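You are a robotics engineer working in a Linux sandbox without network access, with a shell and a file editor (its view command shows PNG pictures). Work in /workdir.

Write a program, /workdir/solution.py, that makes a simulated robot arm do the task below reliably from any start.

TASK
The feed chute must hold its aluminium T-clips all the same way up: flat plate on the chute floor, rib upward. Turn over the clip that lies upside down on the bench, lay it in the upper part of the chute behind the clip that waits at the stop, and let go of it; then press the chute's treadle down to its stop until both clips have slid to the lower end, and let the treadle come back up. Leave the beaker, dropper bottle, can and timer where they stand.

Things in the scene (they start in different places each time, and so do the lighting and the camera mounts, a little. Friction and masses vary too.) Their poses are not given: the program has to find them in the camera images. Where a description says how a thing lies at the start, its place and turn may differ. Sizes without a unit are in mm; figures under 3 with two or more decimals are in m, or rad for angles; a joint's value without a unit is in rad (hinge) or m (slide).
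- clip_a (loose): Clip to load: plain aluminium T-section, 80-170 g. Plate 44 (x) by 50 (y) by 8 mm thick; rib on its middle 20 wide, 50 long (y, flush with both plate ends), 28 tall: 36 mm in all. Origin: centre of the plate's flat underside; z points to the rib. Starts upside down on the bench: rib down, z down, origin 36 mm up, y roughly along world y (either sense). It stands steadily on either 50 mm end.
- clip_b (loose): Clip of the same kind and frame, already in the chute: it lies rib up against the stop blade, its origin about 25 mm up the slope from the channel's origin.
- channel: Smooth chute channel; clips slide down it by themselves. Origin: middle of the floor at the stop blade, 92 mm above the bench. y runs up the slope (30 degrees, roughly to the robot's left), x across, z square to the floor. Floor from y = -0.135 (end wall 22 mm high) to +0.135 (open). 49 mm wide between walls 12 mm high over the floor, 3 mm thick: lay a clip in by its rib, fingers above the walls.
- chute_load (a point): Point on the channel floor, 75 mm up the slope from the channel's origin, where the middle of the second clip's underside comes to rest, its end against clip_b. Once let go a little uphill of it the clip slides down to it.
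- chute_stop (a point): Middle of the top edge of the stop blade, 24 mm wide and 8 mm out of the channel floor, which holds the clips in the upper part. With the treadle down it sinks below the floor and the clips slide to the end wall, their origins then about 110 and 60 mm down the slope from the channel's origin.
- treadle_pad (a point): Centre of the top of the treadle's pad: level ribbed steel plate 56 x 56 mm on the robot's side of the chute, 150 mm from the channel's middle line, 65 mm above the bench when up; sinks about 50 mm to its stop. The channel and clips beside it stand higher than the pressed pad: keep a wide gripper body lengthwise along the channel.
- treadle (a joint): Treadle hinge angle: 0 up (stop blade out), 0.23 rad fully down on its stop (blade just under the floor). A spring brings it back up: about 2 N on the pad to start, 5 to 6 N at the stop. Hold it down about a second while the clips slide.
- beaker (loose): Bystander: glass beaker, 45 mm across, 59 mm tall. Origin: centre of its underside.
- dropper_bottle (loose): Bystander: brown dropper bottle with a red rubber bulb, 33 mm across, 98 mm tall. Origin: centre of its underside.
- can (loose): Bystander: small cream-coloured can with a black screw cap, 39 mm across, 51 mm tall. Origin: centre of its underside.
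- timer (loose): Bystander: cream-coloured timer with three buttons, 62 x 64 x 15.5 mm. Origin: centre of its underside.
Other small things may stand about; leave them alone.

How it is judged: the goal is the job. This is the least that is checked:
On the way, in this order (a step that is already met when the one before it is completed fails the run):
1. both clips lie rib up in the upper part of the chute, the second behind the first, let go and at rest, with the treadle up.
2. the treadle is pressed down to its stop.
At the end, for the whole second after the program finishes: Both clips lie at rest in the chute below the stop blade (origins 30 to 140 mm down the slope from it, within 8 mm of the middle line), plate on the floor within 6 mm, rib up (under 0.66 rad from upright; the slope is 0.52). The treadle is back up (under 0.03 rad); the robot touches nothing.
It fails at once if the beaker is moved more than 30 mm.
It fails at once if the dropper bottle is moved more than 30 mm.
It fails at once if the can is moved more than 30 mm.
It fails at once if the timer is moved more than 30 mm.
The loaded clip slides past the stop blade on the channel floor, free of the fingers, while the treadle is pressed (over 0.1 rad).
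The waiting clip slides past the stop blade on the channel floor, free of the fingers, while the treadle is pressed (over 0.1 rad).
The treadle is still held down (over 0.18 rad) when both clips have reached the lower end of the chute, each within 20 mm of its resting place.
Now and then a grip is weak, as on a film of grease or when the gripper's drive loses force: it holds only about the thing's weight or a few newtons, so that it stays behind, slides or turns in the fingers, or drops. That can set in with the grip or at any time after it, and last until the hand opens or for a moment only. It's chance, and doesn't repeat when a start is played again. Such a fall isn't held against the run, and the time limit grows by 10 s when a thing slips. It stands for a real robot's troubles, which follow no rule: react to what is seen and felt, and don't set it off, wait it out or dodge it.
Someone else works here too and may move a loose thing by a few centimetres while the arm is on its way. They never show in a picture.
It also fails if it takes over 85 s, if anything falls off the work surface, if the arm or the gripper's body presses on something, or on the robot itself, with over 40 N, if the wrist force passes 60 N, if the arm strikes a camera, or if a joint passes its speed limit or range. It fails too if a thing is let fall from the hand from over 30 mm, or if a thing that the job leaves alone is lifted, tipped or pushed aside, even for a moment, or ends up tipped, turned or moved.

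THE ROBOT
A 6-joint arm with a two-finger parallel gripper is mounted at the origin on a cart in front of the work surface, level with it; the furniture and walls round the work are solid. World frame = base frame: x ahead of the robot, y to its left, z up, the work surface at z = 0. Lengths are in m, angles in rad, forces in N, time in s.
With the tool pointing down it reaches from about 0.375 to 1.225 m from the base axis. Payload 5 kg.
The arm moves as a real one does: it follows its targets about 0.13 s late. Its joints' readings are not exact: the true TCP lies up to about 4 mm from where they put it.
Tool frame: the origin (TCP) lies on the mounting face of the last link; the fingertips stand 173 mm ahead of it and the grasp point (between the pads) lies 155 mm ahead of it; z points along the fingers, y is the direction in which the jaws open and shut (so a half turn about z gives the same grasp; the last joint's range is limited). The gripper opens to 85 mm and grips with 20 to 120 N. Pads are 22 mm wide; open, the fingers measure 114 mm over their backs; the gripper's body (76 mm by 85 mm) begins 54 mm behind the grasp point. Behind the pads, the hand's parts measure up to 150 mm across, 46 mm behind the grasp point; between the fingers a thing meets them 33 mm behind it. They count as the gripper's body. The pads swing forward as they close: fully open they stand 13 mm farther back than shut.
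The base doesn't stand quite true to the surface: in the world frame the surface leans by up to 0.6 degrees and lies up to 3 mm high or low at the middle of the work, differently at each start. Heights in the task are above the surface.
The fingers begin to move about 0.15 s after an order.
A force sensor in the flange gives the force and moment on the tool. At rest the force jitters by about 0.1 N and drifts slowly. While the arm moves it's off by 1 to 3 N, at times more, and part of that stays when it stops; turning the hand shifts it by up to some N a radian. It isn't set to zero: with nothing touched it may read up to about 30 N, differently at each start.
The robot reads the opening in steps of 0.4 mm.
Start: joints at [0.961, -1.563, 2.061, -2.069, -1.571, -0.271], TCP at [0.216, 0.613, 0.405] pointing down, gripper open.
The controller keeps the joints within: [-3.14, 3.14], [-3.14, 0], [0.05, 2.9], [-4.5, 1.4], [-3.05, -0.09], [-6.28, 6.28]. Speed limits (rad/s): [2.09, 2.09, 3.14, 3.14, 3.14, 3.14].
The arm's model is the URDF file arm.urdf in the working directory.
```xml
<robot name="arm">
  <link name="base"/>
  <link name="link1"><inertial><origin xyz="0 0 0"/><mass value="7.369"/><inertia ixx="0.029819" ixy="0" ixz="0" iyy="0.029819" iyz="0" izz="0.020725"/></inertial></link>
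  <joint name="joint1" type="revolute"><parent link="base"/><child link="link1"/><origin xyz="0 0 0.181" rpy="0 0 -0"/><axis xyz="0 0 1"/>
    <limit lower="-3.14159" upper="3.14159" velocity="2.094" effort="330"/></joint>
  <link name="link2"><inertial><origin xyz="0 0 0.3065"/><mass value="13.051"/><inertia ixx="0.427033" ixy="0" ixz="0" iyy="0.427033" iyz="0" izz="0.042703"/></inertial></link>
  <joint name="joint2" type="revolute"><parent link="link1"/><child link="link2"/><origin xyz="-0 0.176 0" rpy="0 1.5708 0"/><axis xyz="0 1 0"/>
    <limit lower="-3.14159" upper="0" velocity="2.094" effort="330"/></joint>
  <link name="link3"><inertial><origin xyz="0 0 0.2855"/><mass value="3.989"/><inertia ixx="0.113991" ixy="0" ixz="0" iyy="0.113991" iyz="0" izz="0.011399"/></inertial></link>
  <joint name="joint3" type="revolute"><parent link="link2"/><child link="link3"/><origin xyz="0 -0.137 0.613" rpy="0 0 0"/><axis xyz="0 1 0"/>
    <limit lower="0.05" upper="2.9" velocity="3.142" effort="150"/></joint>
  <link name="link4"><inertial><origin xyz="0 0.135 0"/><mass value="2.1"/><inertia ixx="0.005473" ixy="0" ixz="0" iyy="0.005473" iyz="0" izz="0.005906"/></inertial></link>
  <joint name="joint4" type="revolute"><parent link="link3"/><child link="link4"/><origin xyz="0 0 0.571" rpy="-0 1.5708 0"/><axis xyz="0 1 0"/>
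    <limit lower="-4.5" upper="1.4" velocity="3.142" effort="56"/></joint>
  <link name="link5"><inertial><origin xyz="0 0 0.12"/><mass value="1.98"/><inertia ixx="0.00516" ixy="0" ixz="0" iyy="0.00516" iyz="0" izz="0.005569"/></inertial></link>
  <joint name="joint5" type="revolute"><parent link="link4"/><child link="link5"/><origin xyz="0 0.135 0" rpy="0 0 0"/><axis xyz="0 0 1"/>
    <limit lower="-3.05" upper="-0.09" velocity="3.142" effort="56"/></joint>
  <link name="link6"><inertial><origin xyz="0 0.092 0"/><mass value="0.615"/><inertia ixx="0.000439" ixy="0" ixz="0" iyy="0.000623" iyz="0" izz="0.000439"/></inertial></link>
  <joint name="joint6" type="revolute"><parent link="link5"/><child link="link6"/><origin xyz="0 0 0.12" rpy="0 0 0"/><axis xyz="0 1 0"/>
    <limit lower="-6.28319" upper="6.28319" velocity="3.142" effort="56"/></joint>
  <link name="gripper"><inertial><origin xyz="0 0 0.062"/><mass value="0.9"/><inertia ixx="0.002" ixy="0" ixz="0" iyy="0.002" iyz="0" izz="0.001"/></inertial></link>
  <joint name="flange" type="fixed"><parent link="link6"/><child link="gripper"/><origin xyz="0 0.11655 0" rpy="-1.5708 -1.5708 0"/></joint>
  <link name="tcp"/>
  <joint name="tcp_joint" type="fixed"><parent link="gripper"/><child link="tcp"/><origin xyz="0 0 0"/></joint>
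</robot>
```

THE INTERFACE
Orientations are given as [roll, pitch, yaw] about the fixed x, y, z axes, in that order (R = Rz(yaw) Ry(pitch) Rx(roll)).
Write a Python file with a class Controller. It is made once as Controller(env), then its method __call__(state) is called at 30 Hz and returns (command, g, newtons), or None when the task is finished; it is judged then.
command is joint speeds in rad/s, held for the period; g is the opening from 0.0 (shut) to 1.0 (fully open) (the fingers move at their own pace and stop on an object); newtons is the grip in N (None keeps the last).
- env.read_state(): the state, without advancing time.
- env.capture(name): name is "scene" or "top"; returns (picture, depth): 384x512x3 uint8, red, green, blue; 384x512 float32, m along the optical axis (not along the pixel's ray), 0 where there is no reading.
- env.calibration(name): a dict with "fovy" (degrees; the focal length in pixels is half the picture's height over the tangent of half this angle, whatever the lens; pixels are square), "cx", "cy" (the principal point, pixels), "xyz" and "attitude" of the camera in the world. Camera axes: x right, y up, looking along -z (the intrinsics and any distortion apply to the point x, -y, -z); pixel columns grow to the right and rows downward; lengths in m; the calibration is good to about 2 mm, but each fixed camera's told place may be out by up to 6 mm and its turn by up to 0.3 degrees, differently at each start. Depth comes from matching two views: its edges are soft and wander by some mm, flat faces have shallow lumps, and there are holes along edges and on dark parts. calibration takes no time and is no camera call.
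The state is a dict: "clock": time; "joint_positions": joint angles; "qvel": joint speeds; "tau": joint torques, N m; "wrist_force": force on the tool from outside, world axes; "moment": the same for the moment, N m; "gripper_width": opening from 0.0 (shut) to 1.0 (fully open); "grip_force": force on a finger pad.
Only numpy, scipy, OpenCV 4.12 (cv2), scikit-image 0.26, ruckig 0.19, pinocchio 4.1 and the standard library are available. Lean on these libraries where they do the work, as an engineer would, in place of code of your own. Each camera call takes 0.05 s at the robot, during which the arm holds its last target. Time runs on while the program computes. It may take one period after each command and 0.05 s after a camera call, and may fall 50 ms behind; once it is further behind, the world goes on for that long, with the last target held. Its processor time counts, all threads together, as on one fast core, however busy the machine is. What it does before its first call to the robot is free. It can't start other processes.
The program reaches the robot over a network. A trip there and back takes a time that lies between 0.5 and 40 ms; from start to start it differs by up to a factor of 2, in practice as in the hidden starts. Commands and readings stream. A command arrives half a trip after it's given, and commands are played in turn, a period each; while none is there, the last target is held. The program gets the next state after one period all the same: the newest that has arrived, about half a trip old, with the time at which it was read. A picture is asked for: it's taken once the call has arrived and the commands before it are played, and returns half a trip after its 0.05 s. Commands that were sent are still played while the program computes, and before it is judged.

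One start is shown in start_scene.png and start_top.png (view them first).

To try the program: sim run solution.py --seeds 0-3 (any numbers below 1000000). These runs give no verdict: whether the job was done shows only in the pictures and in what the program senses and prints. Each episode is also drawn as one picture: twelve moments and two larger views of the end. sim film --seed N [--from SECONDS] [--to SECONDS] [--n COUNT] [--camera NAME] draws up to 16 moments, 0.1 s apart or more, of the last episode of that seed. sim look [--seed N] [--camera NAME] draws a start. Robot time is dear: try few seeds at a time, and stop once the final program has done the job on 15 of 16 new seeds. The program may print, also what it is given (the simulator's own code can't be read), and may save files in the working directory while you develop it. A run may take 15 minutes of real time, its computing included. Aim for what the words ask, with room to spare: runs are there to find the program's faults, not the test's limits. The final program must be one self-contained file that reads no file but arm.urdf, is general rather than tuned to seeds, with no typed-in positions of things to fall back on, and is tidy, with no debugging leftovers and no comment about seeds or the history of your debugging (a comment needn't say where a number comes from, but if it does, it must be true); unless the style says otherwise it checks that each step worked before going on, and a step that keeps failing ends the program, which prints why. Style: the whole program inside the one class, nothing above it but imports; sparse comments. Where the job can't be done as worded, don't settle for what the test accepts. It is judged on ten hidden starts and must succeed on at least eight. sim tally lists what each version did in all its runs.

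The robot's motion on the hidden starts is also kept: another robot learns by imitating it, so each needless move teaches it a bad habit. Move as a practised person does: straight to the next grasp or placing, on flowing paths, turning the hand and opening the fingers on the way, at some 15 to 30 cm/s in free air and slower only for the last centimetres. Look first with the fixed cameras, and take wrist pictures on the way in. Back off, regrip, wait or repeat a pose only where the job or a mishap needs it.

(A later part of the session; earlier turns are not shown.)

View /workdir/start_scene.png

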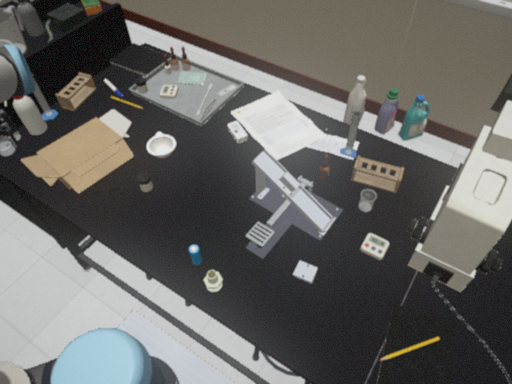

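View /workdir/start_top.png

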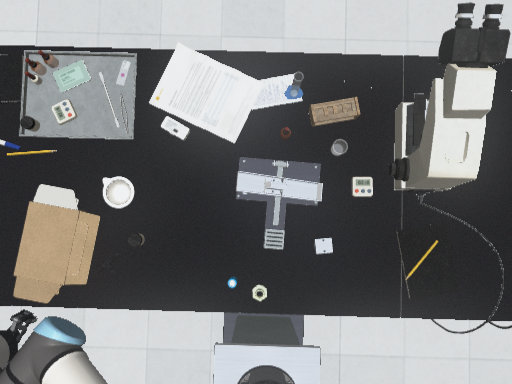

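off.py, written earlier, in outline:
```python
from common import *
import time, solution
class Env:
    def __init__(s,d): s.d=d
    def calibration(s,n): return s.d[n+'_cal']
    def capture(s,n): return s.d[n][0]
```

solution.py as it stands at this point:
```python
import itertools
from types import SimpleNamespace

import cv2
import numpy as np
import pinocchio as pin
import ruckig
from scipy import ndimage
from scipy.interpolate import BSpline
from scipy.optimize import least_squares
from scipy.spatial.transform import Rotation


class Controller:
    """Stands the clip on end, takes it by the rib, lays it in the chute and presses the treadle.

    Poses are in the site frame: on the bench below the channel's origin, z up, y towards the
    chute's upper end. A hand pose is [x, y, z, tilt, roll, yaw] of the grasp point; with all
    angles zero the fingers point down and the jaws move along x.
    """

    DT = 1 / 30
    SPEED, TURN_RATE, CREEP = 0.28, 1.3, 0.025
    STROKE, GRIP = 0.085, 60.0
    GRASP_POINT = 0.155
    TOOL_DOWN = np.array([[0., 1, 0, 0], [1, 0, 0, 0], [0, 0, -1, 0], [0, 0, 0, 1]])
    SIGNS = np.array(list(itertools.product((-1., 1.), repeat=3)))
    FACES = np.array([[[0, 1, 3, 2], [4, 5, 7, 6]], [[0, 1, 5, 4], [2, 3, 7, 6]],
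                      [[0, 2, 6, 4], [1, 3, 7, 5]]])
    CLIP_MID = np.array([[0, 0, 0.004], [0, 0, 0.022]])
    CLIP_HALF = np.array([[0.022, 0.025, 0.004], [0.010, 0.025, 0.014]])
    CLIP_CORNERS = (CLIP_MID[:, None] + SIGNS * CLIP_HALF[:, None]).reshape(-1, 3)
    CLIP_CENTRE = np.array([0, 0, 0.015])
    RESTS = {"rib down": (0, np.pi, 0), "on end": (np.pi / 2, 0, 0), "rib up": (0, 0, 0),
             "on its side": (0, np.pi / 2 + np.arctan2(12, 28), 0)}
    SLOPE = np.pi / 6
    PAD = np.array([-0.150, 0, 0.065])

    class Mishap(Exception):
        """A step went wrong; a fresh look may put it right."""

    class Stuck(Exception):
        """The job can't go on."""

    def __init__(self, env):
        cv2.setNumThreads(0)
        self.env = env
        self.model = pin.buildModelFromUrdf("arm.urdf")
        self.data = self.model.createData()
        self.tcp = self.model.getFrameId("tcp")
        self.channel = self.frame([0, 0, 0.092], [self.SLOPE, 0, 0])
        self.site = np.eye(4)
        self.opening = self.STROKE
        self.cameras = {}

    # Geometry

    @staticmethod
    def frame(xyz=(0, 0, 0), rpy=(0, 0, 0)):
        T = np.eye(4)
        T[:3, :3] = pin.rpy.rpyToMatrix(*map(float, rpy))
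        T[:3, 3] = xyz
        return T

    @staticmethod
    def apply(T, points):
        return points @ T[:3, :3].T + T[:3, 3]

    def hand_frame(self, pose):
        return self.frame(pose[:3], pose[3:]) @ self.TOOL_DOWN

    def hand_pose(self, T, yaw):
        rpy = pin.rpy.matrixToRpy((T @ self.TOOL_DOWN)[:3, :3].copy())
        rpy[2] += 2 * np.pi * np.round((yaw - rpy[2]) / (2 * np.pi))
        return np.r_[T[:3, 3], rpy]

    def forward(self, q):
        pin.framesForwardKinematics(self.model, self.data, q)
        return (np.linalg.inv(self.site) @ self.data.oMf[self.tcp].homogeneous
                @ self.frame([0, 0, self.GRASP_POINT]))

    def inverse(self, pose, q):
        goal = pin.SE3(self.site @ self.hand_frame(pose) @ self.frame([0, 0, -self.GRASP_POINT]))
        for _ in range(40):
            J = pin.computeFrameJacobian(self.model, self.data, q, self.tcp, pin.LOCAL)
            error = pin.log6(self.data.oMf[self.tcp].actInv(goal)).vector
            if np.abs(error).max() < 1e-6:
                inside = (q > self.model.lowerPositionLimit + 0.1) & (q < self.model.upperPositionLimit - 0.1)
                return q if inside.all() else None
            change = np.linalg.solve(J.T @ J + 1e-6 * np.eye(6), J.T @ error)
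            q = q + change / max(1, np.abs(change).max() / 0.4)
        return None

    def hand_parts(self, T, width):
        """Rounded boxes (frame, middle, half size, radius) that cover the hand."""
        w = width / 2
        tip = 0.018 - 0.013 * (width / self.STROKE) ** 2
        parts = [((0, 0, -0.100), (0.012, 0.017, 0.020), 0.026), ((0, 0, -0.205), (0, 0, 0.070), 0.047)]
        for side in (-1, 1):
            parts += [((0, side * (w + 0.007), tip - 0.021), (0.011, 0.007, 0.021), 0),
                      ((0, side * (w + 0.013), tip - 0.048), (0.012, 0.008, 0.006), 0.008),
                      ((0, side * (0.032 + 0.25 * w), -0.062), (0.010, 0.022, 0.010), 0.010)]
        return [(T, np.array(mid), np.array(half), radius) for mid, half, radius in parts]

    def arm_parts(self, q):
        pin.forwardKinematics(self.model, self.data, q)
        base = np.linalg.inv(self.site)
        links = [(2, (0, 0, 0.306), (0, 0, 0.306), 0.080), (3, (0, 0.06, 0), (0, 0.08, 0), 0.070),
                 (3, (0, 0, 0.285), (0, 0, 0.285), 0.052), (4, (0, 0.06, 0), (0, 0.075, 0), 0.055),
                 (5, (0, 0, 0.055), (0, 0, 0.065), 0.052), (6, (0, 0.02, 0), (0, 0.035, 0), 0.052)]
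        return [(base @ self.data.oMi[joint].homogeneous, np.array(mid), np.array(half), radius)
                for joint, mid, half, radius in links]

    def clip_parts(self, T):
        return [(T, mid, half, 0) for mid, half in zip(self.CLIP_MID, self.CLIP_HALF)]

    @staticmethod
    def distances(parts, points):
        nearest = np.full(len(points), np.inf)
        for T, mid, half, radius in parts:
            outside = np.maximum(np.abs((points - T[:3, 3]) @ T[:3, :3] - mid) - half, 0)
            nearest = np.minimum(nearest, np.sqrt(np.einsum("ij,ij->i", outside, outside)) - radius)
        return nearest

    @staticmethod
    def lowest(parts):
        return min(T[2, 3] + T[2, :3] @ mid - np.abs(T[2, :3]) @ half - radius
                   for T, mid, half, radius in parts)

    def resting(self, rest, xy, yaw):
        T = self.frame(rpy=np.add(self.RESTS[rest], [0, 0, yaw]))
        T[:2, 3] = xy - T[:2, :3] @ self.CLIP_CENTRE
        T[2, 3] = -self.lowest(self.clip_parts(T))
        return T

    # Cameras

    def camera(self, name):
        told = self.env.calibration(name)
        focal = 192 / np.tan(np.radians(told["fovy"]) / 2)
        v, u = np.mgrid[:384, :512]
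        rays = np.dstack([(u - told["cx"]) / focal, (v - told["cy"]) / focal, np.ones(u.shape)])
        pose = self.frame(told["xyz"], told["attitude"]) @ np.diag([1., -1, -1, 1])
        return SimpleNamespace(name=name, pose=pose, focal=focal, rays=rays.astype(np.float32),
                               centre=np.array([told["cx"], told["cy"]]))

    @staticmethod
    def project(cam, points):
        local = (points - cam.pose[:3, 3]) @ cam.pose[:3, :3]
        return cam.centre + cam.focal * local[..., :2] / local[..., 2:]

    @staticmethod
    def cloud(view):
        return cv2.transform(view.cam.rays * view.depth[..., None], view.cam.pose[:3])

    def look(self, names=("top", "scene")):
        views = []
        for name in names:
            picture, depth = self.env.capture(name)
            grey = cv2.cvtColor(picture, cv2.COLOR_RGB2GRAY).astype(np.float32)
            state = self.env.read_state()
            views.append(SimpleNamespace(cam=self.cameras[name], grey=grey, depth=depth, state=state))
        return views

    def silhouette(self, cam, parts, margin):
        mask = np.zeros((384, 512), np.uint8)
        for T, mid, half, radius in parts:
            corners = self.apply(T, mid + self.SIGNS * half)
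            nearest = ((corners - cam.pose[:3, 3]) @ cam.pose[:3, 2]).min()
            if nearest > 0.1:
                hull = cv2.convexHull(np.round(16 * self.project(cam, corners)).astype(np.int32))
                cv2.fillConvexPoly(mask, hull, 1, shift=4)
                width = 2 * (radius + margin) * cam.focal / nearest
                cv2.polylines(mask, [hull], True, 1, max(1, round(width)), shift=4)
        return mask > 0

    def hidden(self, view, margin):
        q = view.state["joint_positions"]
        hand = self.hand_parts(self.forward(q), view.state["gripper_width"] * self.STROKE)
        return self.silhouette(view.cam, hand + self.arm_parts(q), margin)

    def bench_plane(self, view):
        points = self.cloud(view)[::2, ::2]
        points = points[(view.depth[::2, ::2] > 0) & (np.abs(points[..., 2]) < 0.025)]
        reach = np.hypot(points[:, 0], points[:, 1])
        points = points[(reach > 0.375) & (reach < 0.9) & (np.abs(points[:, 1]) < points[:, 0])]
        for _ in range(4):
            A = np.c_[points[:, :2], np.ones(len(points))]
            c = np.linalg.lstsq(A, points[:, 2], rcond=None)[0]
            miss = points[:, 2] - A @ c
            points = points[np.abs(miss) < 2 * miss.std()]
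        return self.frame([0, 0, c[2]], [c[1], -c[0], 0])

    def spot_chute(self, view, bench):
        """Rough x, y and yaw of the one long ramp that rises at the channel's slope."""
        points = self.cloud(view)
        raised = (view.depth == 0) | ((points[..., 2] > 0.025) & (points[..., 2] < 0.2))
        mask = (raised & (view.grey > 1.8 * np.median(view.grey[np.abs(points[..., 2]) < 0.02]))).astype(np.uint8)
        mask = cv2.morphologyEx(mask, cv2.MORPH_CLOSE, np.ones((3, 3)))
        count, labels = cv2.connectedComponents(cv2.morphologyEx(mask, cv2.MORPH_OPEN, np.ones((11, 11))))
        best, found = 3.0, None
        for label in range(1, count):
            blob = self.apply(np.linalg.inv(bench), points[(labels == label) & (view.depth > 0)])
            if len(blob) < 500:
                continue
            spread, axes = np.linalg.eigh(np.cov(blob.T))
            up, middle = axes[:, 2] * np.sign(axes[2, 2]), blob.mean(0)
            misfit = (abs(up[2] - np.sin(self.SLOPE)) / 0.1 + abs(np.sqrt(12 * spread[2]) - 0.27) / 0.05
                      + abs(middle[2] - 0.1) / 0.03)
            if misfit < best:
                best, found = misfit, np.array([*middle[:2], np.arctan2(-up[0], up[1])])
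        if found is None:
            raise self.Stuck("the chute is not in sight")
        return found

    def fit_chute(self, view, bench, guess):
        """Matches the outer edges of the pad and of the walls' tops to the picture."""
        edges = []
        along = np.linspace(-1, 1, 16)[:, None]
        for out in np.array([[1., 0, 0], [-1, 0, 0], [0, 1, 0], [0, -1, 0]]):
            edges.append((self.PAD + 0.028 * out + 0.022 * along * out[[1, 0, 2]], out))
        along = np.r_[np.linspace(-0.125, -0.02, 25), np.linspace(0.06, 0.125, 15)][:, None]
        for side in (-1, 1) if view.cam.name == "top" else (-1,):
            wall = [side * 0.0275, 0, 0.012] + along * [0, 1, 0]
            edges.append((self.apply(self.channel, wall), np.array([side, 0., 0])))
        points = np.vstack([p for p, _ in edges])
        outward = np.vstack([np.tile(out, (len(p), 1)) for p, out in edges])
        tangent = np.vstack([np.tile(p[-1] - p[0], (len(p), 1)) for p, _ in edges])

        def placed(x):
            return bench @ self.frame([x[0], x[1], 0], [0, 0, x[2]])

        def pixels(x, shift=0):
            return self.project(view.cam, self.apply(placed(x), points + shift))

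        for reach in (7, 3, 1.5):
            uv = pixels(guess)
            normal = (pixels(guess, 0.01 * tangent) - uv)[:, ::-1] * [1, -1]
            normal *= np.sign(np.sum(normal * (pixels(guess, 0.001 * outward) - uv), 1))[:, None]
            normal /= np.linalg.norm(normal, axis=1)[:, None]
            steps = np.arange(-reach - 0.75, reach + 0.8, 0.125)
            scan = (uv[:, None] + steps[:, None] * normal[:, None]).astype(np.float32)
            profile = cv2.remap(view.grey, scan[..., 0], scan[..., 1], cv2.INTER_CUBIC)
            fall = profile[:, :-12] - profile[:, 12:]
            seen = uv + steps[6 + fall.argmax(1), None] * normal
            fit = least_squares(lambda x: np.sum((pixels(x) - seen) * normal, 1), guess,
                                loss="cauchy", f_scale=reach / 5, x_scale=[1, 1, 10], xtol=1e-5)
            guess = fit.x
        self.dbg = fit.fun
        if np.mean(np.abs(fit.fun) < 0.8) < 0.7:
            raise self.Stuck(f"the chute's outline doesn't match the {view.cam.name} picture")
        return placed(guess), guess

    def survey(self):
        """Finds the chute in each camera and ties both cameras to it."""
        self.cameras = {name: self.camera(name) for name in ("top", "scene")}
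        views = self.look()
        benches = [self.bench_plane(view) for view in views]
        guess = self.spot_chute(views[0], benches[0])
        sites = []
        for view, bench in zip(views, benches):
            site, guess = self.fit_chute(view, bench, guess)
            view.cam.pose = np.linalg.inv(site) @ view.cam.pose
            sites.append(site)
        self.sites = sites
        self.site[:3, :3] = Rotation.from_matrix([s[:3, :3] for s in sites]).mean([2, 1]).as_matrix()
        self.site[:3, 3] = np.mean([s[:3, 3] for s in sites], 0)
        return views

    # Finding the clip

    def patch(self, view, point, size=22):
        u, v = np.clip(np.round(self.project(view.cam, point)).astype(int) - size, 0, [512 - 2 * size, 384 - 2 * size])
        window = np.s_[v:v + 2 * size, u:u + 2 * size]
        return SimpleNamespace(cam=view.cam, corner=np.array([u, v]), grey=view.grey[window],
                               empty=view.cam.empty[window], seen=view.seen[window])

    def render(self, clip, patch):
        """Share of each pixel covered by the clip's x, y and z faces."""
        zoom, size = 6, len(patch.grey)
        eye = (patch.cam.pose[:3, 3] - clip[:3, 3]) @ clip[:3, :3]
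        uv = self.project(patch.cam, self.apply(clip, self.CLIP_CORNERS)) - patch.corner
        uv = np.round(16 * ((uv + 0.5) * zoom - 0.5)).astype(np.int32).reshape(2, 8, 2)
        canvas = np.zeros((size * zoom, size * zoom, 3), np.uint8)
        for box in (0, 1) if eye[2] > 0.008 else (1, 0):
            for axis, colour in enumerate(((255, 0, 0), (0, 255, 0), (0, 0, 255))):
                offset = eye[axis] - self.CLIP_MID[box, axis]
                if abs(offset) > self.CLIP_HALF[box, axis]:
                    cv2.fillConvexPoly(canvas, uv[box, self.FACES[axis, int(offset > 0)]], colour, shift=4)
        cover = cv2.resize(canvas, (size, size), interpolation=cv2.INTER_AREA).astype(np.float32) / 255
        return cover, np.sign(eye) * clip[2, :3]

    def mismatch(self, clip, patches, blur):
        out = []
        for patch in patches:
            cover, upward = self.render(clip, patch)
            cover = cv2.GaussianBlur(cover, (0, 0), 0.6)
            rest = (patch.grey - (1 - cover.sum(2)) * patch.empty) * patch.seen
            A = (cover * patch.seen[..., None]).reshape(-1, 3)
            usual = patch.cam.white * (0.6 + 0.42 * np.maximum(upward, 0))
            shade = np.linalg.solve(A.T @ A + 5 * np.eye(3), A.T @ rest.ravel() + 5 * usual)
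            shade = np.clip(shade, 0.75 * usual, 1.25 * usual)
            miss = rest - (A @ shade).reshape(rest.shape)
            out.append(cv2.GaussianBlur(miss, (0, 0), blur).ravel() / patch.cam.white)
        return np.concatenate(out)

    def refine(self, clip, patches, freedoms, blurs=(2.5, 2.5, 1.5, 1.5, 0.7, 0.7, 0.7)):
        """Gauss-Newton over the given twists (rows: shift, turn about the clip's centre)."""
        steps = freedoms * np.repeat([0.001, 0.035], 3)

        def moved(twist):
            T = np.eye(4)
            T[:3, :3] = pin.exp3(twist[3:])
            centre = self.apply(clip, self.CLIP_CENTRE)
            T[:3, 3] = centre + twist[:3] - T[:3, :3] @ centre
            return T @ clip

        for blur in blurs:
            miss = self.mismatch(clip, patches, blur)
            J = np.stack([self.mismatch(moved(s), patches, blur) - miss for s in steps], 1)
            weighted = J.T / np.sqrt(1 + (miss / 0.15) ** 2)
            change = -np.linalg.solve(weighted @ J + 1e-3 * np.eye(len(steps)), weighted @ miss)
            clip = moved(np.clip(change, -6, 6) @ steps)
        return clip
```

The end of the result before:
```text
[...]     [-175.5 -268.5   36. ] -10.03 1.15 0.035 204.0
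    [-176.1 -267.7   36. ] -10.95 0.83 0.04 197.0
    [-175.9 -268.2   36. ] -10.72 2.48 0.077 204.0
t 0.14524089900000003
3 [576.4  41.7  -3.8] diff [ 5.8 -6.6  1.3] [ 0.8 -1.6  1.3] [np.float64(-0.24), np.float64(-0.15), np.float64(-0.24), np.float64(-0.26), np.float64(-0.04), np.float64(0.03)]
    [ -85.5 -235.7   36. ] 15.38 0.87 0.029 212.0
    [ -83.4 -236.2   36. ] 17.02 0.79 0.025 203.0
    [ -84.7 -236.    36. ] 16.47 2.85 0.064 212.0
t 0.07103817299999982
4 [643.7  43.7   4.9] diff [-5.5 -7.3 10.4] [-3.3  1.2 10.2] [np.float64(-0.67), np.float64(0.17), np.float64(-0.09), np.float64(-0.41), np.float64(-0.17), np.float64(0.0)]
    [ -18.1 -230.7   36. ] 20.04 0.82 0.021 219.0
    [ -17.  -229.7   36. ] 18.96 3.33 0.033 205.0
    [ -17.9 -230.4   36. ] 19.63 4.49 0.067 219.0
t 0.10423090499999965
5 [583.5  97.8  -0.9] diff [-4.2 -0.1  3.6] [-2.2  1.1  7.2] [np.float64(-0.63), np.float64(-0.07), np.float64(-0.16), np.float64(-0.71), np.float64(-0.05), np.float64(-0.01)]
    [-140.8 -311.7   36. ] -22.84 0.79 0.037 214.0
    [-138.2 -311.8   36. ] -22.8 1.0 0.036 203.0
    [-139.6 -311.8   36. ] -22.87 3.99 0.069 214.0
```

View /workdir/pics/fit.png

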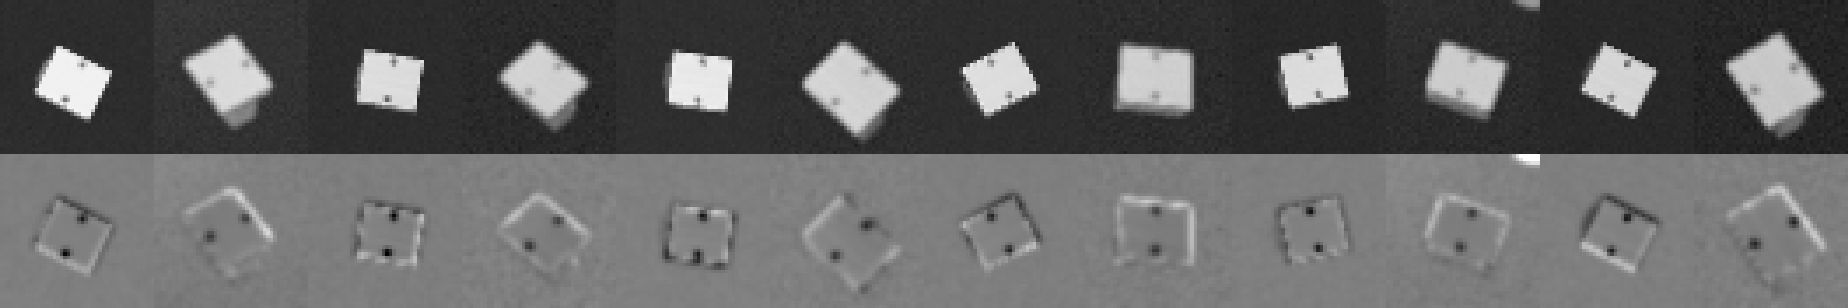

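```bash
cd /workdir; python3 - <<'E'
s=open('solution.py').read()
s=s.replace('''        self.dbg = fit.fun
''','').replace('''        self.sites = sites
''','').replace("mean([2, 1])","mean([4, 1])")
s=s.replace('''        self.cameras = {}

''','''        self.cameras = {}
        self.held = None
        self.forces = deque(maxlen=12)
        self.offset_doubt = 0.005 ** 2 * np.eye(3)
        self.job = self.work()

    def __call__(self, state):
        self.state = state
        self.forces.append(np.r_[state["wrist_force"], state["moment"]])
        speeds = next(self.job, None)
        return None if speeds is None else (speeds, self.opening / self.STROKE, self.GRIP)

''').replace("import itertools\n","import itertools\nfrom collections import deque\n")
s=s.replace('''        self.site[:3, 3] = np.mean([s[:3, 3] for s in sites], 0)
        return views
''','''        self.site[:3, 3] = np.mean([s[:3, 3] for s in sites], 0)
        for view in views:
            cam = view.cam
            view.seen = ~self.hidden(view, 0.003)
            u, v = self.project(cam, self.apply(self.channel, np.array([0, -0.06, 0]))).astype(int)
            cam.white = np.median(view.grey[v - 3:v + 4, u - 3:u + 4])
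            level = np.abs(self.cloud(view)[..., 2]) < 0.008
            cam.empty = np.full_like(view.grey, np.median(view.grey[level]))
            cam.empty_depth = (-cam.pose[2, 3] / (cam.rays @ cam.pose[2, :3])).astype(np.float32)
        clip = self.search(views, ["rib down"])
        for view in views:
            cam = view.cam
            other = ~self.silhouette(cam, self.clip_parts(clip), 0.008) & view.seen
            cam.empty[other] = view.grey[other]
            cam.empty_depth[other] = view.depth[other]
        self.map_obstacles(views, clip)
        return clip

    def map_obstacles(self, views, clip):
        found = []
        for view in views:
            points = self.cloud(view)
            smooth = cv2.morphologyEx(view.depth, cv2.MORPH_GRADIENT, np.ones((2, 2))) < 0.03
            skip = self.hidden(view, 0.02) | self.silhouette(view.cam, self.clip_parts(clip), 0.012)
            found.append(points[(view.depth > 0) & smooth & ~skip & (points[..., 2] > 0.014)])
        points = np.vstack(found)
        points = points[np.abs(points[:, :2]).max(1) < 0.8]
        cells = np.round(points / 0.01).astype(int) @ [1, 1 << 10, 1 << 20]
        _, first, count = np.unique(cells, return_index=True, return_counts=True)
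        self.obstacles = points[first[count > 2]].astype(float)
''')
s=s.replace('''            views.append(SimpleNamespace(cam=self.cameras[name], grey=grey, depth=depth, state=state))
''','''            view = SimpleNamespace(cam=self.cameras[name], grey=grey, depth=depth, state=state)
            view.seen = ~self.hidden(view, 0.003)
            views.append(view)
''')
s+='''
    def misfit(self, clip, patches):
        """Mean square picture error on and around the clip; infinite if it is out of sight."""
        covers = [self.render(clip, patch)[0].sum(2) for patch in patches]
        area = sum((cover * patch.seen).sum() for cover, patch in zip(covers, patches))
        near = np.concatenate([cv2.dilate(cover, np.ones((9, 9))).ravel() > 0 for cover in covers])
        return np.sum(self.mismatch(clip, patches, 0.7)[near] ** 2) / area if area > 50 else np.inf

    def track(self, clip, views, freedoms):
        patches = [self.patch(view, self.apply(clip, self.CLIP_CENTRE)) for view in views]
        clip = self.refine(clip, patches, freedoms, (2, 2, 1, 0.7))
        return clip, self.misfit(clip, patches)

    def search(self, views, rests):
        """Tries the clip's resting poses on every clip-sized bump in the top picture."""
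        top = views[0]
        points = self.cloud(top)
        valid = (top.depth > 0) & (top.cam.empty_depth > 0) & top.seen
        bump = ((top.cam.empty_depth - top.depth > 0.016) & valid).astype(np.uint8)
        bump = cv2.morphologyEx(cv2.morphologyEx(bump, cv2.MORPH_CLOSE, np.ones((3, 3))), cv2.MORPH_OPEN, np.ones((5, 5)))
        labels, _ = ndimage.label(bump)
        guesses = []
        for label, window in enumerate(ndimage.find_objects(labels), 1):
            blob = points[window][(labels[window] == label) & valid[window]]
            if not 60 < len(blob) < 550 or np.abs(blob[:, :2].mean(0)).max() > 0.6:
                continue
            middle, height = blob.mean(0), np.percentile(blob[:, 2], 80)
            patches = [self.patch(view, middle) for view in views]
            for rest in rests:
                turns = 6 if rest.startswith("rib") else 12
                for yaw in np.arange(turns) * np.pi / 6:
                    clip = self.resting(rest, middle[:2], yaw)
                    if abs(self.apply(clip, self.CLIP_CORNERS)[:, 2].max() - height) < 0.02:
                        guesses.append((self.misfit(clip, patches), clip, patches))
        best, found = self.GOOD_FIT, None
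        for _, clip, patches in sorted(guesses, key=lambda guess: guess[0])[:4]:
            clip = self.refine(clip, patches, self.ON_BENCH)
            misfit = self.misfit(clip, patches)
            if misfit < best:
                best, found = misfit, clip
            if best < self.GOOD_FIT / 2:
                break
        if found is None:
            raise self.Stuck("the clip is not in sight")
        return found

    # Planning

    def clearance(self, pose, width, q, hold=None, spare=()):
        """Least distance from robot and load to things on the bench, and the joint angles."""
        q = self.inverse(pose, q)
        if q is None:
            return -np.inf, None
        T = self.hand_frame(pose)
        parts = self.hand_parts(T, width) + self.arm_parts(q)[2:]
        if hold is not None:
            parts += self.clip_parts(T @ np.linalg.inv(hold))
        points = self.obstacles[np.sum((self.obstacles - pose[:3] + 0.12 * T[:3, 2]) ** 2, 1) < 0.3 ** 2]
        gap = 0.1
        for part in parts:
            near = points[points[:, 2] > self.lowest([part]) - 0.04]
            gap = min(gap, self.distances([part], near).min(initial=0.1))
        return gap, q

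    def hold(self, kind, angle):
        """Hand frame in the clip's frame; angle is the hand's lean from the rib towards an end."""
        s, c = np.sin(angle), np.cos(angle)
        if kind == "rib":
            return self.frame([0, 0.010 * s, 0.018 + 0.018 * c + 0.011 * abs(s)], [-angle, 0, 0]) @ self.TOOL_DOWN
        return self.frame([0, 0.007 * np.sign(s), 0.004], [-angle, 0, 0]) @ self.TOOL_DOWN

    def holds(self, clip, kind, angles):
        """Ways to take the clip from above, as (hand pose, hold)."""
        for angle in np.radians(angles):
            for side, turn in itertools.product((1, -1), (0, np.pi)):
                hold = self.hold(kind, side * angle) @ self.frame(rpy=[0, 0, turn])
                pose = self.hand_pose(clip @ hold, self.pose[5])
                if abs(pose[3]) < 1.15 and abs(pose[4]) < 0.5 and abs(pose[5] - self.pose[5]) <= np.pi / 2:
                    yield pose, hold

    def chute_pose(self, hold, yaw):
        poses = [self.hand_pose(self.channel @ self.frame([0, 0.085, 0], [0, 0, turn]) @ hold, yaw)
                 for turn in (0, np.pi)]
        return min(poses, key=lambda pose: abs(pose[5] - yaw) + 10 * (abs(pose[3]) > 1.0))

    def plan(self, clip):
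        """Next pick and place: into the chute if the rib is in reach, else on to an end."""
        for margin in (0.03, 0.018, 0.008):
            for pick, hold in self.holds(clip, "rib", (55, 45, 65, 35, 15, 0)):
                if self.clearance(pick, 0.06, self.q)[0] > margin:
                    return SimpleNamespace(clip=clip, pick=pick, hold=hold, width=0.020, gape=0.060,
                                           place=self.chute_pose(hold, pick[5]), final=True)
            options = sorted(self.holds(clip, "plate", (135, 143, 150, 127)),
                             key=lambda option: -np.sign(option[0][3] * np.cos(option[0][5])))
            for pick, hold in options:
                if self.clearance(pick, 0.072, self.q)[0] > margin:
                    place = self.standing_place(pick, hold, max(margin, 0.02))
                    if place is not None:
                        return SimpleNamespace(clip=clip, pick=pick, hold=hold, width=0.044, gape=0.072,
                                               place=place, final=False)
        raise self.Stuck("no way to take the clip without touching something else")

    def standing_place(self, pick, hold, margin):
        """Nearest spot where the clip can be stood on end and taken again by its rib."""
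        grid = 0.025 * np.mgrid[-8:9, -8:9].reshape(2, -1).T
        spots = pick[:2] + grid
        world = self.apply(self.site, np.c_[spots, np.zeros(len(spots))])
        cost = np.linalg.norm(grid, axis=1) + 0.7 * np.linalg.norm(spots, axis=1)
        free = cKDTree(self.obstacles[:, :2]).query(spots)[0] > 0.05 + margin
        free &= (world[:, 0] > 0.4) & (np.linalg.norm(world, axis=1) < 0.9)
        end = np.sign(hold[1, 3])
        for spot in spots[free][np.argsort(cost[free])]:
            clip = self.resting("on end", spot, 0) @ self.frame(rpy=[0, 0, 0 if end > 0 else np.pi])
            place = self.hand_pose(clip @ hold, pick[5])
            again = self.hand_pose(clip @ self.hold("rib", end * np.radians(55)), 0)
            if all(self.clearance(pose, 0.06, self.q)[0] > margin for pose in (place, again)):
                return place
        return None

    def route(self, end, leave, arrive, hold=None, creep=0.0):
        """The lowest flowing path to end that keeps clear of things on the bench."""
        first, last = self.pose + np.r_[leave, 0, 0, 0], end + np.r_[arrive, 0, 0, 0]
        width = max(self.opening, self.state["gripper_width"] * self.STROKE)
        wanted = min(0.03, *(self.clearance(pose, width, self.q, hold)[0] - 0.003 for pose in (first, last)))
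        for rise in (0, 0.02, 0.04, 0.07, 0.1, 0.15, 0.2):
            between = [first + share * (last - first) + [0, 0, rise, 0, 0, 0] for share in (0.3, 0.7)]
            points = [self.pose, (self.pose + first) / 2, first, *between, last, (last + end) / 2, end]
            spline = self.spline(points)
            length = np.linalg.norm((last - first) * [1, 1, 1, 0.15, 0.15, 0.1])
            q = self.q
            for pose in spline(np.linspace(2 / 6, 4 / 6, 3 + int(length / 0.06))):
                gap, q = self.clearance(pose, width, q, hold)
                if gap < wanted:
                    break
            else:
                return self.timed(spline, creep)
        raise self.Stuck("no clear path")

    @staticmethod
    def spline(points):
        degree = min(2, len(points) - 1)
        knots = np.r_[[0] * degree, np.linspace(0, 1, len(points) - degree + 1), [1] * degree]
        return BSpline(knots, np.array(points), degree)

    def timed(self, spline, creep=0.0):
        """Hand poses a period apart, slowing towards the end and creeping over the last stretch."""
        u = np.linspace(0, 1, 400)
        poses = spline(u)
        steps = np.diff(poses, axis=0)
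        travel = np.linalg.norm(steps[:, :3], axis=1)
        left = np.cumsum(travel[::-1])[::-1]
        turn = np.linalg.norm(steps[:, 3:], axis=1)
        swept = left + 0.1 * np.cumsum(turn[::-1])[::-1]
        speed = np.minimum(self.SPEED, (self.CREEP if creep else 0.08) + 5 * np.maximum(swept - creep, 0))
        heading = steps[:, :3] / (travel[:, None] + 1e-9)
        bend = ndimage.gaussian_filter1d(np.linalg.norm(np.gradient(heading, axis=0), axis=1) * travel, 8)
        clock = np.r_[0, np.cumsum(np.sqrt((travel / speed) ** 2 + (turn / self.TURN_RATE) ** 2 + bend / 1.2) + 1e-9)]
        limits = ruckig.InputParameter(1)
        limits.target_position = [clock[-1]]
        limits.max_velocity, limits.max_acceleration, limits.max_jerk = [1], [4], [25]
        profile = ruckig.Trajectory(1)
        ruckig.Ruckig(1).calculate(limits, profile)
        times = np.minimum(np.arange(1, profile.duration / self.DT + 1) * self.DT, profile.duration)
        return spline(np.interp([profile.at_time(t)[0][0] for t in times], clock, u))

    # Moving

    def step(self, pose):
        q = self.inverse(pose, self.q)
        if q is None:
            raise self.Stuck("the hand can't reach its next pose")
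        speeds = (q - self.q) / self.DT
        speeds /= max(1, np.max(np.abs(speeds) / self.model.velocityLimit) / 0.8)
        self.q = self.q + speeds * self.DT
        self.pose = np.array(pose)
        return speeds

    def wait(self, seconds):
        for _ in range(round(seconds / self.DT)):
            yield self.step(self.pose)

    def sensed_pose(self):
        return self.hand_pose(self.forward(self.state["joint_positions"]), self.pose[5])

    def push(self):
        """Force and moment that came on in the last moments, in site axes."""
        change = self.forces[-1] - np.median(list(self.forces)[:5], 0)
        return (change.reshape(2, 3) @ self.site[:3, :3]).ravel()

    def follow(self, poses, against=None):
        """Plays the poses; stops and returns True on meeting a surface that faces `against`."""
        for pose in poses:
            yield self.step(pose)
            force = self.push()[:3]
            if against is not None and force @ against > 5:
                yield self.step(self.sensed_pose())
                return True
            if np.linalg.norm(force) > 20:
                yield self.step(self.sensed_pose())
                raise self.Mishap("the hand bumped into something")
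        return False

    def width(self):
        return self.state["gripper_width"] * self.STROKE

    def reach(self, plan):
        self.opening = plan.gape
        back = -0.07 * self.hand_frame(plan.pick)[:3, 2]
        poses = self.route(plan.pick, np.zeros(3), back)
        near = np.argmax(np.linalg.norm(poses[:, :3] - plan.pick[:3], axis=1) < 0.04)
        yield from self.follow(poses[:near])
        clip, misfit = self.track(plan.clip, self.look(), self.ON_BENCH)
        print("second look", misfit, (clip - plan.clip)[:3, 3])
        yield from self.follow(poses[near:])

    def grasp(self, plan):
        self.opening = 0.0
        for _ in range(45):
            yield self.step(self.pose)
            if self.state["grip_force"] > 20:
                break
        yield from self.wait(0.1)
        print("width", self.width())

    def work(self):
        self.q = np.array(self.state["joint_positions"])
        clip = self.survey()
        self.pose = self.hand_pose(self.forward(self.q), 0)
        plan = self.plan(clip)
        print(plan.pick, plan.place)
        yield from self.reach(plan)
        yield from self.grasp(plan)
        clip, misfit = self.track(clip, self.look(), self.ON_BENCH)
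        print("held", misfit, (np.linalg.inv(clip) @ self.hand_frame(self.sensed_pose()) - plan.hold)[:3, 3])
        up = np.array([0, 0, 1.])
        end = plan.place - [0, 0, 0.012, 0, 0, 0]
        touched = yield from self.follow(self.route(end, 0.03 * up, 0.045 * up, plan.hold, 0.022), up)
        print("touched", touched, self.sensed_pose() - plan.place)
        yield from self.wait(0.1)
        clip0 = self.hand_frame(plan.place) @ np.linalg.inv(plan.hold)
        clip, misfit = self.track(clip0, self.look(), self.ON_BENCH)
        print("stood", misfit, (clip - clip0)[:3, 3])
        self.opening = 0.062
        yield from self.wait(0.3)
        plan = self.plan(clip0)
        middle = (self.pose + plan.pick) / 2 + [0, 0, 0.012, 0, 0, 0]
        yield from self.follow(self.timed(self.spline([self.pose, middle, plan.pick])))
        yield from self.grasp(plan)
        clip, misfit = self.track(clip, self.look(), self.ON_BENCH)
        miss = (np.linalg.inv(clip) @ self.hand_frame(self.sensed_pose()) - plan.hold)[:3, 3]
        print("held", misfit, miss)
        normal = self.channel[:3, 2]
        end = plan.place - np.r_[0.008 * normal, 0, 0, 0]
        end[0] += self.sensed_pose()[0] - clip[0, 3]
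        touched = yield from self.follow(self.route(end, 0.03 * up, 0.07 * normal, plan.hold, 0.024), normal)
        print("touched", touched, (self.sensed_pose() - plan.place)[:3] @ self.channel[:3, :3])
        yield from self.wait(0.2)
        self.look()
        self.opening = 0.04
        yield from self.wait(0.4)
        above = np.r_[self.PAD + [0, 0, 0.022], 0, 0, np.pi / 2]
        poses = self.route(above, -0.04 * self.hand_frame(self.pose)[:3, 2], 0.03 * up)
        yield from self.follow(poses[:20])
        self.opening = 0
        yield from self.follow(poses[20:])
        self.look()
        end = above - [0, 0, 0.062, 0, 0, 0]
        touched = yield from self.follow(self.timed(self.spline([self.pose, end]), 0.02), up)
        print("touched", touched, self.sensed_pose())
        yield from self.wait(1.0)
        self.look()
        yield from self.follow(self.timed(self.spline([self.pose, above + [0, 0, 0.02, 0, 0, 0]])))
        self.look()
'''
s=s.replace('''    SLOPE = np.pi / 6
''','''    ON_BENCH = np.eye(6)[[0, 1, 5]]
    GOOD_FIT = 0.03
    SLOPE = np.pi / 6
''').replace("from scipy.spatial.transform","from scipy.spatial import cKDTree\nfrom scipy.spatial.transform")
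open('solution.py','w').write(s)
E
cat > devtail.py <<'E'

_Base = Controller
class Controller(_Base):
    def __init__(self, env):
        import time
        np.set_printoptions(precision=4, suppress=True, linewidth=160)
        self.log = dict(ticks=[], views=[], cal={})
        self.name = 'data/r_%d.pkl' % time.time_ns()
        super().__init__(env)
    def look(self, *a, **k):
        views = super().look(*a, **k)
        self.log['views'].append([dict(name=v.cam.name, grey=v.grey.astype(np.uint8), depth=v.depth, state=v.state, site=self.site.copy()) for v in views])
        return views
    def __call__(self, state):
        import pickle, time, traceback
        t = time.process_time()
        try:
            out = super().__call__(state)
        except Exception:
            print(traceback.format_exc()); out = None
        self.log['ticks'].append(dict(state, q_cmd=self.q.copy(), pose=getattr(self, 'pose', np.zeros(6)).copy(), opening=self.opening, cpu=time.process_time() - t))
        if out is None:
            self.log['cal'] = {n: self.env.calibration(n) for n in ('top', 'scene')}
            pickle.dump(self.log, open(self.name, 'wb'))
            print(self.name)
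        return out
E
cat > off2.py <<'E'
from off import *
import sys
np.set_printoptions(precision=3,suppress=True,linewidth=200)
for i in range(6):
    d=load(i); c=solution.Controller(Env(d)); c.state=d['st']; c.q=d['st']['joint_positions']; t=time.process_time()
    clip=c.survey(); t1=time.process_time(); c.pose=c.hand_pose(c.forward(c.q),0); p=c.plan(clip); t2=time.process_time()
    c.opening=p.gape; r=c.route(p.pick,np.zeros(3),-0.07*c.hand_frame(p.pick)[:3,2]); t3=time.process_time()
    print(i,len(c.obstacles),p.pick,p.place,len(r)/30,r[len(r)//2],np.diff([t,t1,t2,t3]), c.clearance(p.pick,.072,c.q)[0])
E
OMP_NUM_THREADS=1 python3 off2.py
```

```text
Traceback (most recent call last):
  File "/workdir/off2.py", line 6, in <module>
    clip=c.survey(); t1=time.process_time(); c.pose=c.hand_pose(c.forward(c.q),0); p=c.plan(clip); t2=time.process_time()
                                                                                     ~~~~~~^^^^^^
  File "/workdir/solution.py", line 467, in plan
    raise self.Stuck("no way to take the clip without touching something else")
solution.Controller.Stuck: no way to take the clip without touching something else
```

```bash
cd /workdir; cat > t.py <<'E'
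from off import *
np.set_printoptions(precision=3,suppress=True,linewidth=200)
for i in range(6):
    d=load(i); c=solution.Controller(Env(d)); c.state=d['st']; c.q=d['st']['joint_positions']
    clip=c.survey(); c.pose=c.hand_pose(c.forward(c.q),0); print(c.pose,clip[:3,3],len(c.obstacles))
    for pick,h in c.holds(clip,'plate',(135,150)): print(pick,c.clearance(pick,.072,c.q))
E
OMP_NUM_THREADS=1 python3 t.py
```

```text
[-0.48   0.425  0.241 -0.007 -0.    -0.141] [-0.036 -0.247  0.036] 4748
[-0.038 -0.253  0.032  0.785  0.    -0.263] (-inf, None)
[-0.034 -0.24   0.032 -0.785  0.    -0.263] (-inf, None)
[-0.038 -0.253  0.032  0.524  0.    -0.263] (-inf, None)
[-0.034 -0.24   0.032 -0.524  0.    -0.263] (-inf, None)
[-0.481  0.425  0.25  -0.012  0.003 -0.173] [-0.045 -0.256  0.036] 4664
[-0.045 -0.249  0.032 -0.785  0.    -0.041] (-inf, None)
[-0.045 -0.263  0.032  0.785  0.    -0.041] (-inf, None)
[-0.045 -0.249  0.032 -0.524  0.    -0.041] (-inf, None)
[-0.045 -0.263  0.032  0.524  0.    -0.041] (-inf, None)
[-0.345  0.548  0.252 -0.004  0.011 -0.367] [-0.176 -0.268  0.036] 4877
[-0.175 -0.261  0.032 -0.785  0.    -0.18 ] (-inf, None)
[-0.177 -0.275  0.032  0.785  0.    -0.18 ] (-inf, None)
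[-0.175 -0.261  0.032 -0.524  0.    -0.18 ] (-inf, None)
[-0.177 -0.275  0.032  0.524  0.    -0.18 ] (-inf, None)
[-0.254  0.628  0.25  -0.    -0.007 -0.519] [-0.085 -0.236  0.036] 4850
[-0.087 -0.229  0.032 -0.785 -0.     0.283] (-inf, None)
[-0.083 -0.243  0.032  0.785 -0.     0.283] (-inf, None)
[-0.087 -0.229  0.032 -0.524 -0.     0.283] (-inf, None)
[-0.083 -0.243  0.032  0.524 -0.     0.283] (-inf, None)
[-0.521  0.487  0.244  0.002 -0.004 -0.165] [-0.018 -0.23   0.036] 4709
[-0.02  -0.224  0.032 -0.785 -0.     0.342] (-inf, None)
[-0.016 -0.237  0.032  0.785 -0.     0.342] (-inf, None)
[-0.02  -0.224  0.032 -0.524 -0.     0.342] (-inf, None)
[-0.016 -0.237  0.032  0.524 -0.     0.342] (-inf, None)
[-0.411  0.483  0.246 -0.009 -0.002 -0.25 ] [-0.14  -0.312  0.036] 4483
[-0.142 -0.318  0.032  0.785  0.    -0.396] (-inf, None)
[-0.137 -0.305  0.032 -0.785  0.    -0.396] (-inf, None)
[-0.142 -0.318  0.032  0.524  0.    -0.396] (-inf, None)
[-0.137 -0.305  0.032 -0.524  0.    -0.396] (-inf, None)
```

```bash
cd /workdir; python3 - <<'E'
s=open('solution.py').read()
s=s.replace('''        for _ in range(40):
            J =''','''        here, there = (self.apply(self.site, p[:3]) for p in (self.pose, pose))
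        swing = np.arctan2(there[1], there[0]) - np.arctan2(here[1], here[0])
        q = self.q + [swing, 0, 0, 0, 0, swing - pose[5] + self.pose[5]]
        for _ in range(40):
            J =''').replace("def inverse(self, pose, q)","def inverse(self, pose)").replace("self.inverse(pose, q)","self.inverse(pose)").replace("self.inverse(pose, self.q)","self.inverse(pose)")
s=s.replace("def clearance(self, pose, width, q, hold=None, spare=())","def clearance(self, pose, width, hold=None)").replace(", and the joint angles.",".").replace("return -np.inf, None","return -np.inf").replace("return gap, q","return gap")
s=s.replace(", self.q)[0]",")").replace(", self.q, hold)[0]",", hold)")
s=s.replace('''            q = self.q
            for pose in spline(np.linspace(2 / 6, 4 / 6, 3 + int(length / 0.06))):
                gap, q = self.clearance(pose, width, q, hold)
                if gap < wanted:
                    break
            else:
''','''            samples = spline(np.linspace(1.5 / 6, 4.5 / 6, 3 + int(length / 0.05)))
            if all(self.clearance(pose, width, hold) >= wanted for pose in samples):
''')
open('solution.py','w').write(s)
E
sed -i 's/,.072,c.q)\[0\]/,.072)/' off2.py; OMP_NUM_THREADS=1 python3 off2.py
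```

```text
Traceback (most recent call last):
  File "/workdir/off2.py", line 6, in <module>
    clip=c.survey(); t1=time.process_time(); c.pose=c.hand_pose(c.forward(c.q),0); p=c.plan(clip); t2=time.process_time()
                                                                                     ~~~~~~^^^^^^
  File "/workdir/solution.py", line 470, in plan
    raise self.Stuck("no way to take the clip without touching something else")
solution.Controller.Stuck: no way to take the clip without touching something else
```

```bash
cd /workdir; sed -i 's/,.072,c.q))/,.072),c.inverse(pick))/' t.py;  OMP_NUM_THREADS=1 python3 t.py | head -12; python3 -c "
import pinocchio as pin
m=pin.buildModelFromUrdf('arm.urdf');print(m.lowerPositionLimit,m.upperPositionLimit,m.velocityLimit)"
```

```text
[-0.48   0.425  0.241 -0.007 -0.    -0.141] [-0.036 -0.247  0.036] 4748
[-0.038 -0.253  0.032  0.785  0.    -0.263] -inf None
[-0.034 -0.24   0.032 -0.785  0.    -0.263] -inf None
[-0.038 -0.253  0.032  0.524  0.    -0.263] -inf None
[-0.034 -0.24   0.032 -0.524  0.    -0.263] -inf None
[-0.481  0.425  0.25  -0.012  0.003 -0.173] [-0.045 -0.256  0.036] 4664
[-0.045 -0.249  0.032 -0.785  0.    -0.041] -inf None
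[-0.045 -0.263  0.032  0.785  0.    -0.041] -inf None
[-0.045 -0.249  0.032 -0.524  0.    -0.041] -inf None
[-0.045 -0.263  0.032  0.524  0.    -0.041] -inf None
[-0.345  0.548  0.252 -0.004  0.011 -0.367] [-0.176 -0.268  0.036] 4877
[-0.175 -0.261  0.032 -0.785  0.    -0.18 ] -inf None
[-3.14159 -3.14159  0.05    -4.5     -3.05    -6.28319] [ 3.14159  0.       2.9      1.4     -0.09     6.28319] [2.094 2.094 3.142 3.142 3.142 3.142]
```

```bash
cd /workdir; python3 - <<'E'
s=open('solution.py').read()
s=s.replace('''            J = pin.computeFrameJacobian(self.model, self.data, q, self.tcp, pin.LOCAL)
            error = pin.log6(self.data.oMf[self.tcp].actInv(goal)).vector
''','''            pin.framesForwardKinematics(self.model, self.data, q)
            error = pin.log6(self.data.oMf[self.tcp].actInv(goal)).vector
''').replace('''            change = np.linalg.solve(J.T @ J + 1e-6''','''            J = pin.computeFrameJacobian(self.model, self.data, q, self.tcp, pin.LOCAL)
            change = np.linalg.solve(J.T @ J + 1e-6''')
open('solution.py','w').write(s)
E
OMP_NUM_THREADS=1 python3 t.py | head -12;OMP_NUM_THREADS=1 python3 off2.py
```

```text
[-0.48   0.425  0.241 -0.007 -0.    -0.141] [-0.036 -0.247  0.036] 4748
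[-0.038 -0.253  0.032  0.785  0.    -0.263] 0.07935537655275104 [-0.958 -1.368  2.444 -2.195 -0.895 -2.229]
[-0.034 -0.24   0.032 -0.785  0.    -0.263] 0.04176548389126837 [-0.214 -1.241  2.321 -2.414 -2.32  -1.232]
[-0.038 -0.253  0.032  0.524  0.    -0.263] 0.08600423056426079 [-0.857 -1.428  2.463 -2.382 -1.085 -2.023]
[-0.034 -0.24   0.032 -0.524  0.    -0.263] 0.06546522611470836 [-0.312 -1.325  2.368 -2.529 -2.081 -1.4  ]
[-0.481  0.425  0.25  -0.012  0.003 -0.173] [-0.045 -0.256  0.036] 4664
[-0.045 -0.249  0.032 -0.785  0.    -0.041] 0.04589286849862051 [-0.195 -1.202  2.396 -2.758 -2.345 -1.553]
[-0.045 -0.263  0.032  0.785  0.    -0.041] 0.07580267498534601 [-0.883 -1.292  2.322 -2.034 -0.977 -2.427]
[-0.045 -0.249  0.032 -0.524  0.    -0.041] 0.06740289103323543 [-0.299 -1.295  2.416 -2.748 -2.08  -1.676]
[-0.045 -0.263  0.032  0.524  0.    -0.041] 0.08682447653951841 [-0.802 -1.363  2.372 -2.263 -1.133 -2.239]
[-0.345  0.548  0.252 -0.004  0.011 -0.367] [-0.176 -0.268  0.036] 4877
[-0.175 -0.261  0.032 -0.785  0.    -0.18 ] 0.1 [-0.41  -1.231  2.658 -3.257 -2.319 -1.927]
0 4748 [-0.038 -0.253  0.032  0.785  0.    -0.263] [-0.038 -0.242  0.032 -0.785 -0.     0.   ] 3.966666666666667 [-0.234  0.01   0.15   0.446 -0.    -0.211] [0.31  0.012 0.026] 0.07935537655275104
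1 4664 [-0.045 -0.263  0.032  0.785  0.    -0.041] [-0.045 -0.252  0.032 -0.785  0.     0.   ] 4.033333333333333 [-0.232  0.002  0.153  0.446  0.001 -0.097] [0.319 0.01  0.025] 0.07580267498534601
2 4877 [-0.177 -0.275  0.032  0.785  0.    -0.18 ] [-0.177 -0.264  0.032 -0.785  0.     0.   ] 4.133333333333334 [-0.253  0.046  0.154  0.451  0.005 -0.259] [0.38  0.01  0.027] 0.1
3 4850 [-0.087 -0.229  0.032 -0.785 -0.     0.283] [-0.112 -0.193  0.032  0.785  0.     3.142] 3.966666666666667 [-0.166  0.164  0.153 -0.45  -0.003 -0.06 ] [0.403 0.032 0.025] 0.04093450990848584
4 4709 [-0.02  -0.224  0.032 -0.785 -0.     0.342] [-0.045 -0.238  0.032  0.785  0.     3.142] 3.9 [-0.244  0.108  0.151 -0.447 -0.002  0.124] [0.541 0.059 0.042] 0.03221571591870154
5 4483 [-0.142 -0.318  0.032  0.785  0.    -0.396] [-0.142 -0.307  0.032 -0.785 -0.     0.   ] 4.133333333333334 [-0.267 -0.006  0.151  0.45  -0.001 -0.335] [0.493 0.019 0.055] 0.1
```

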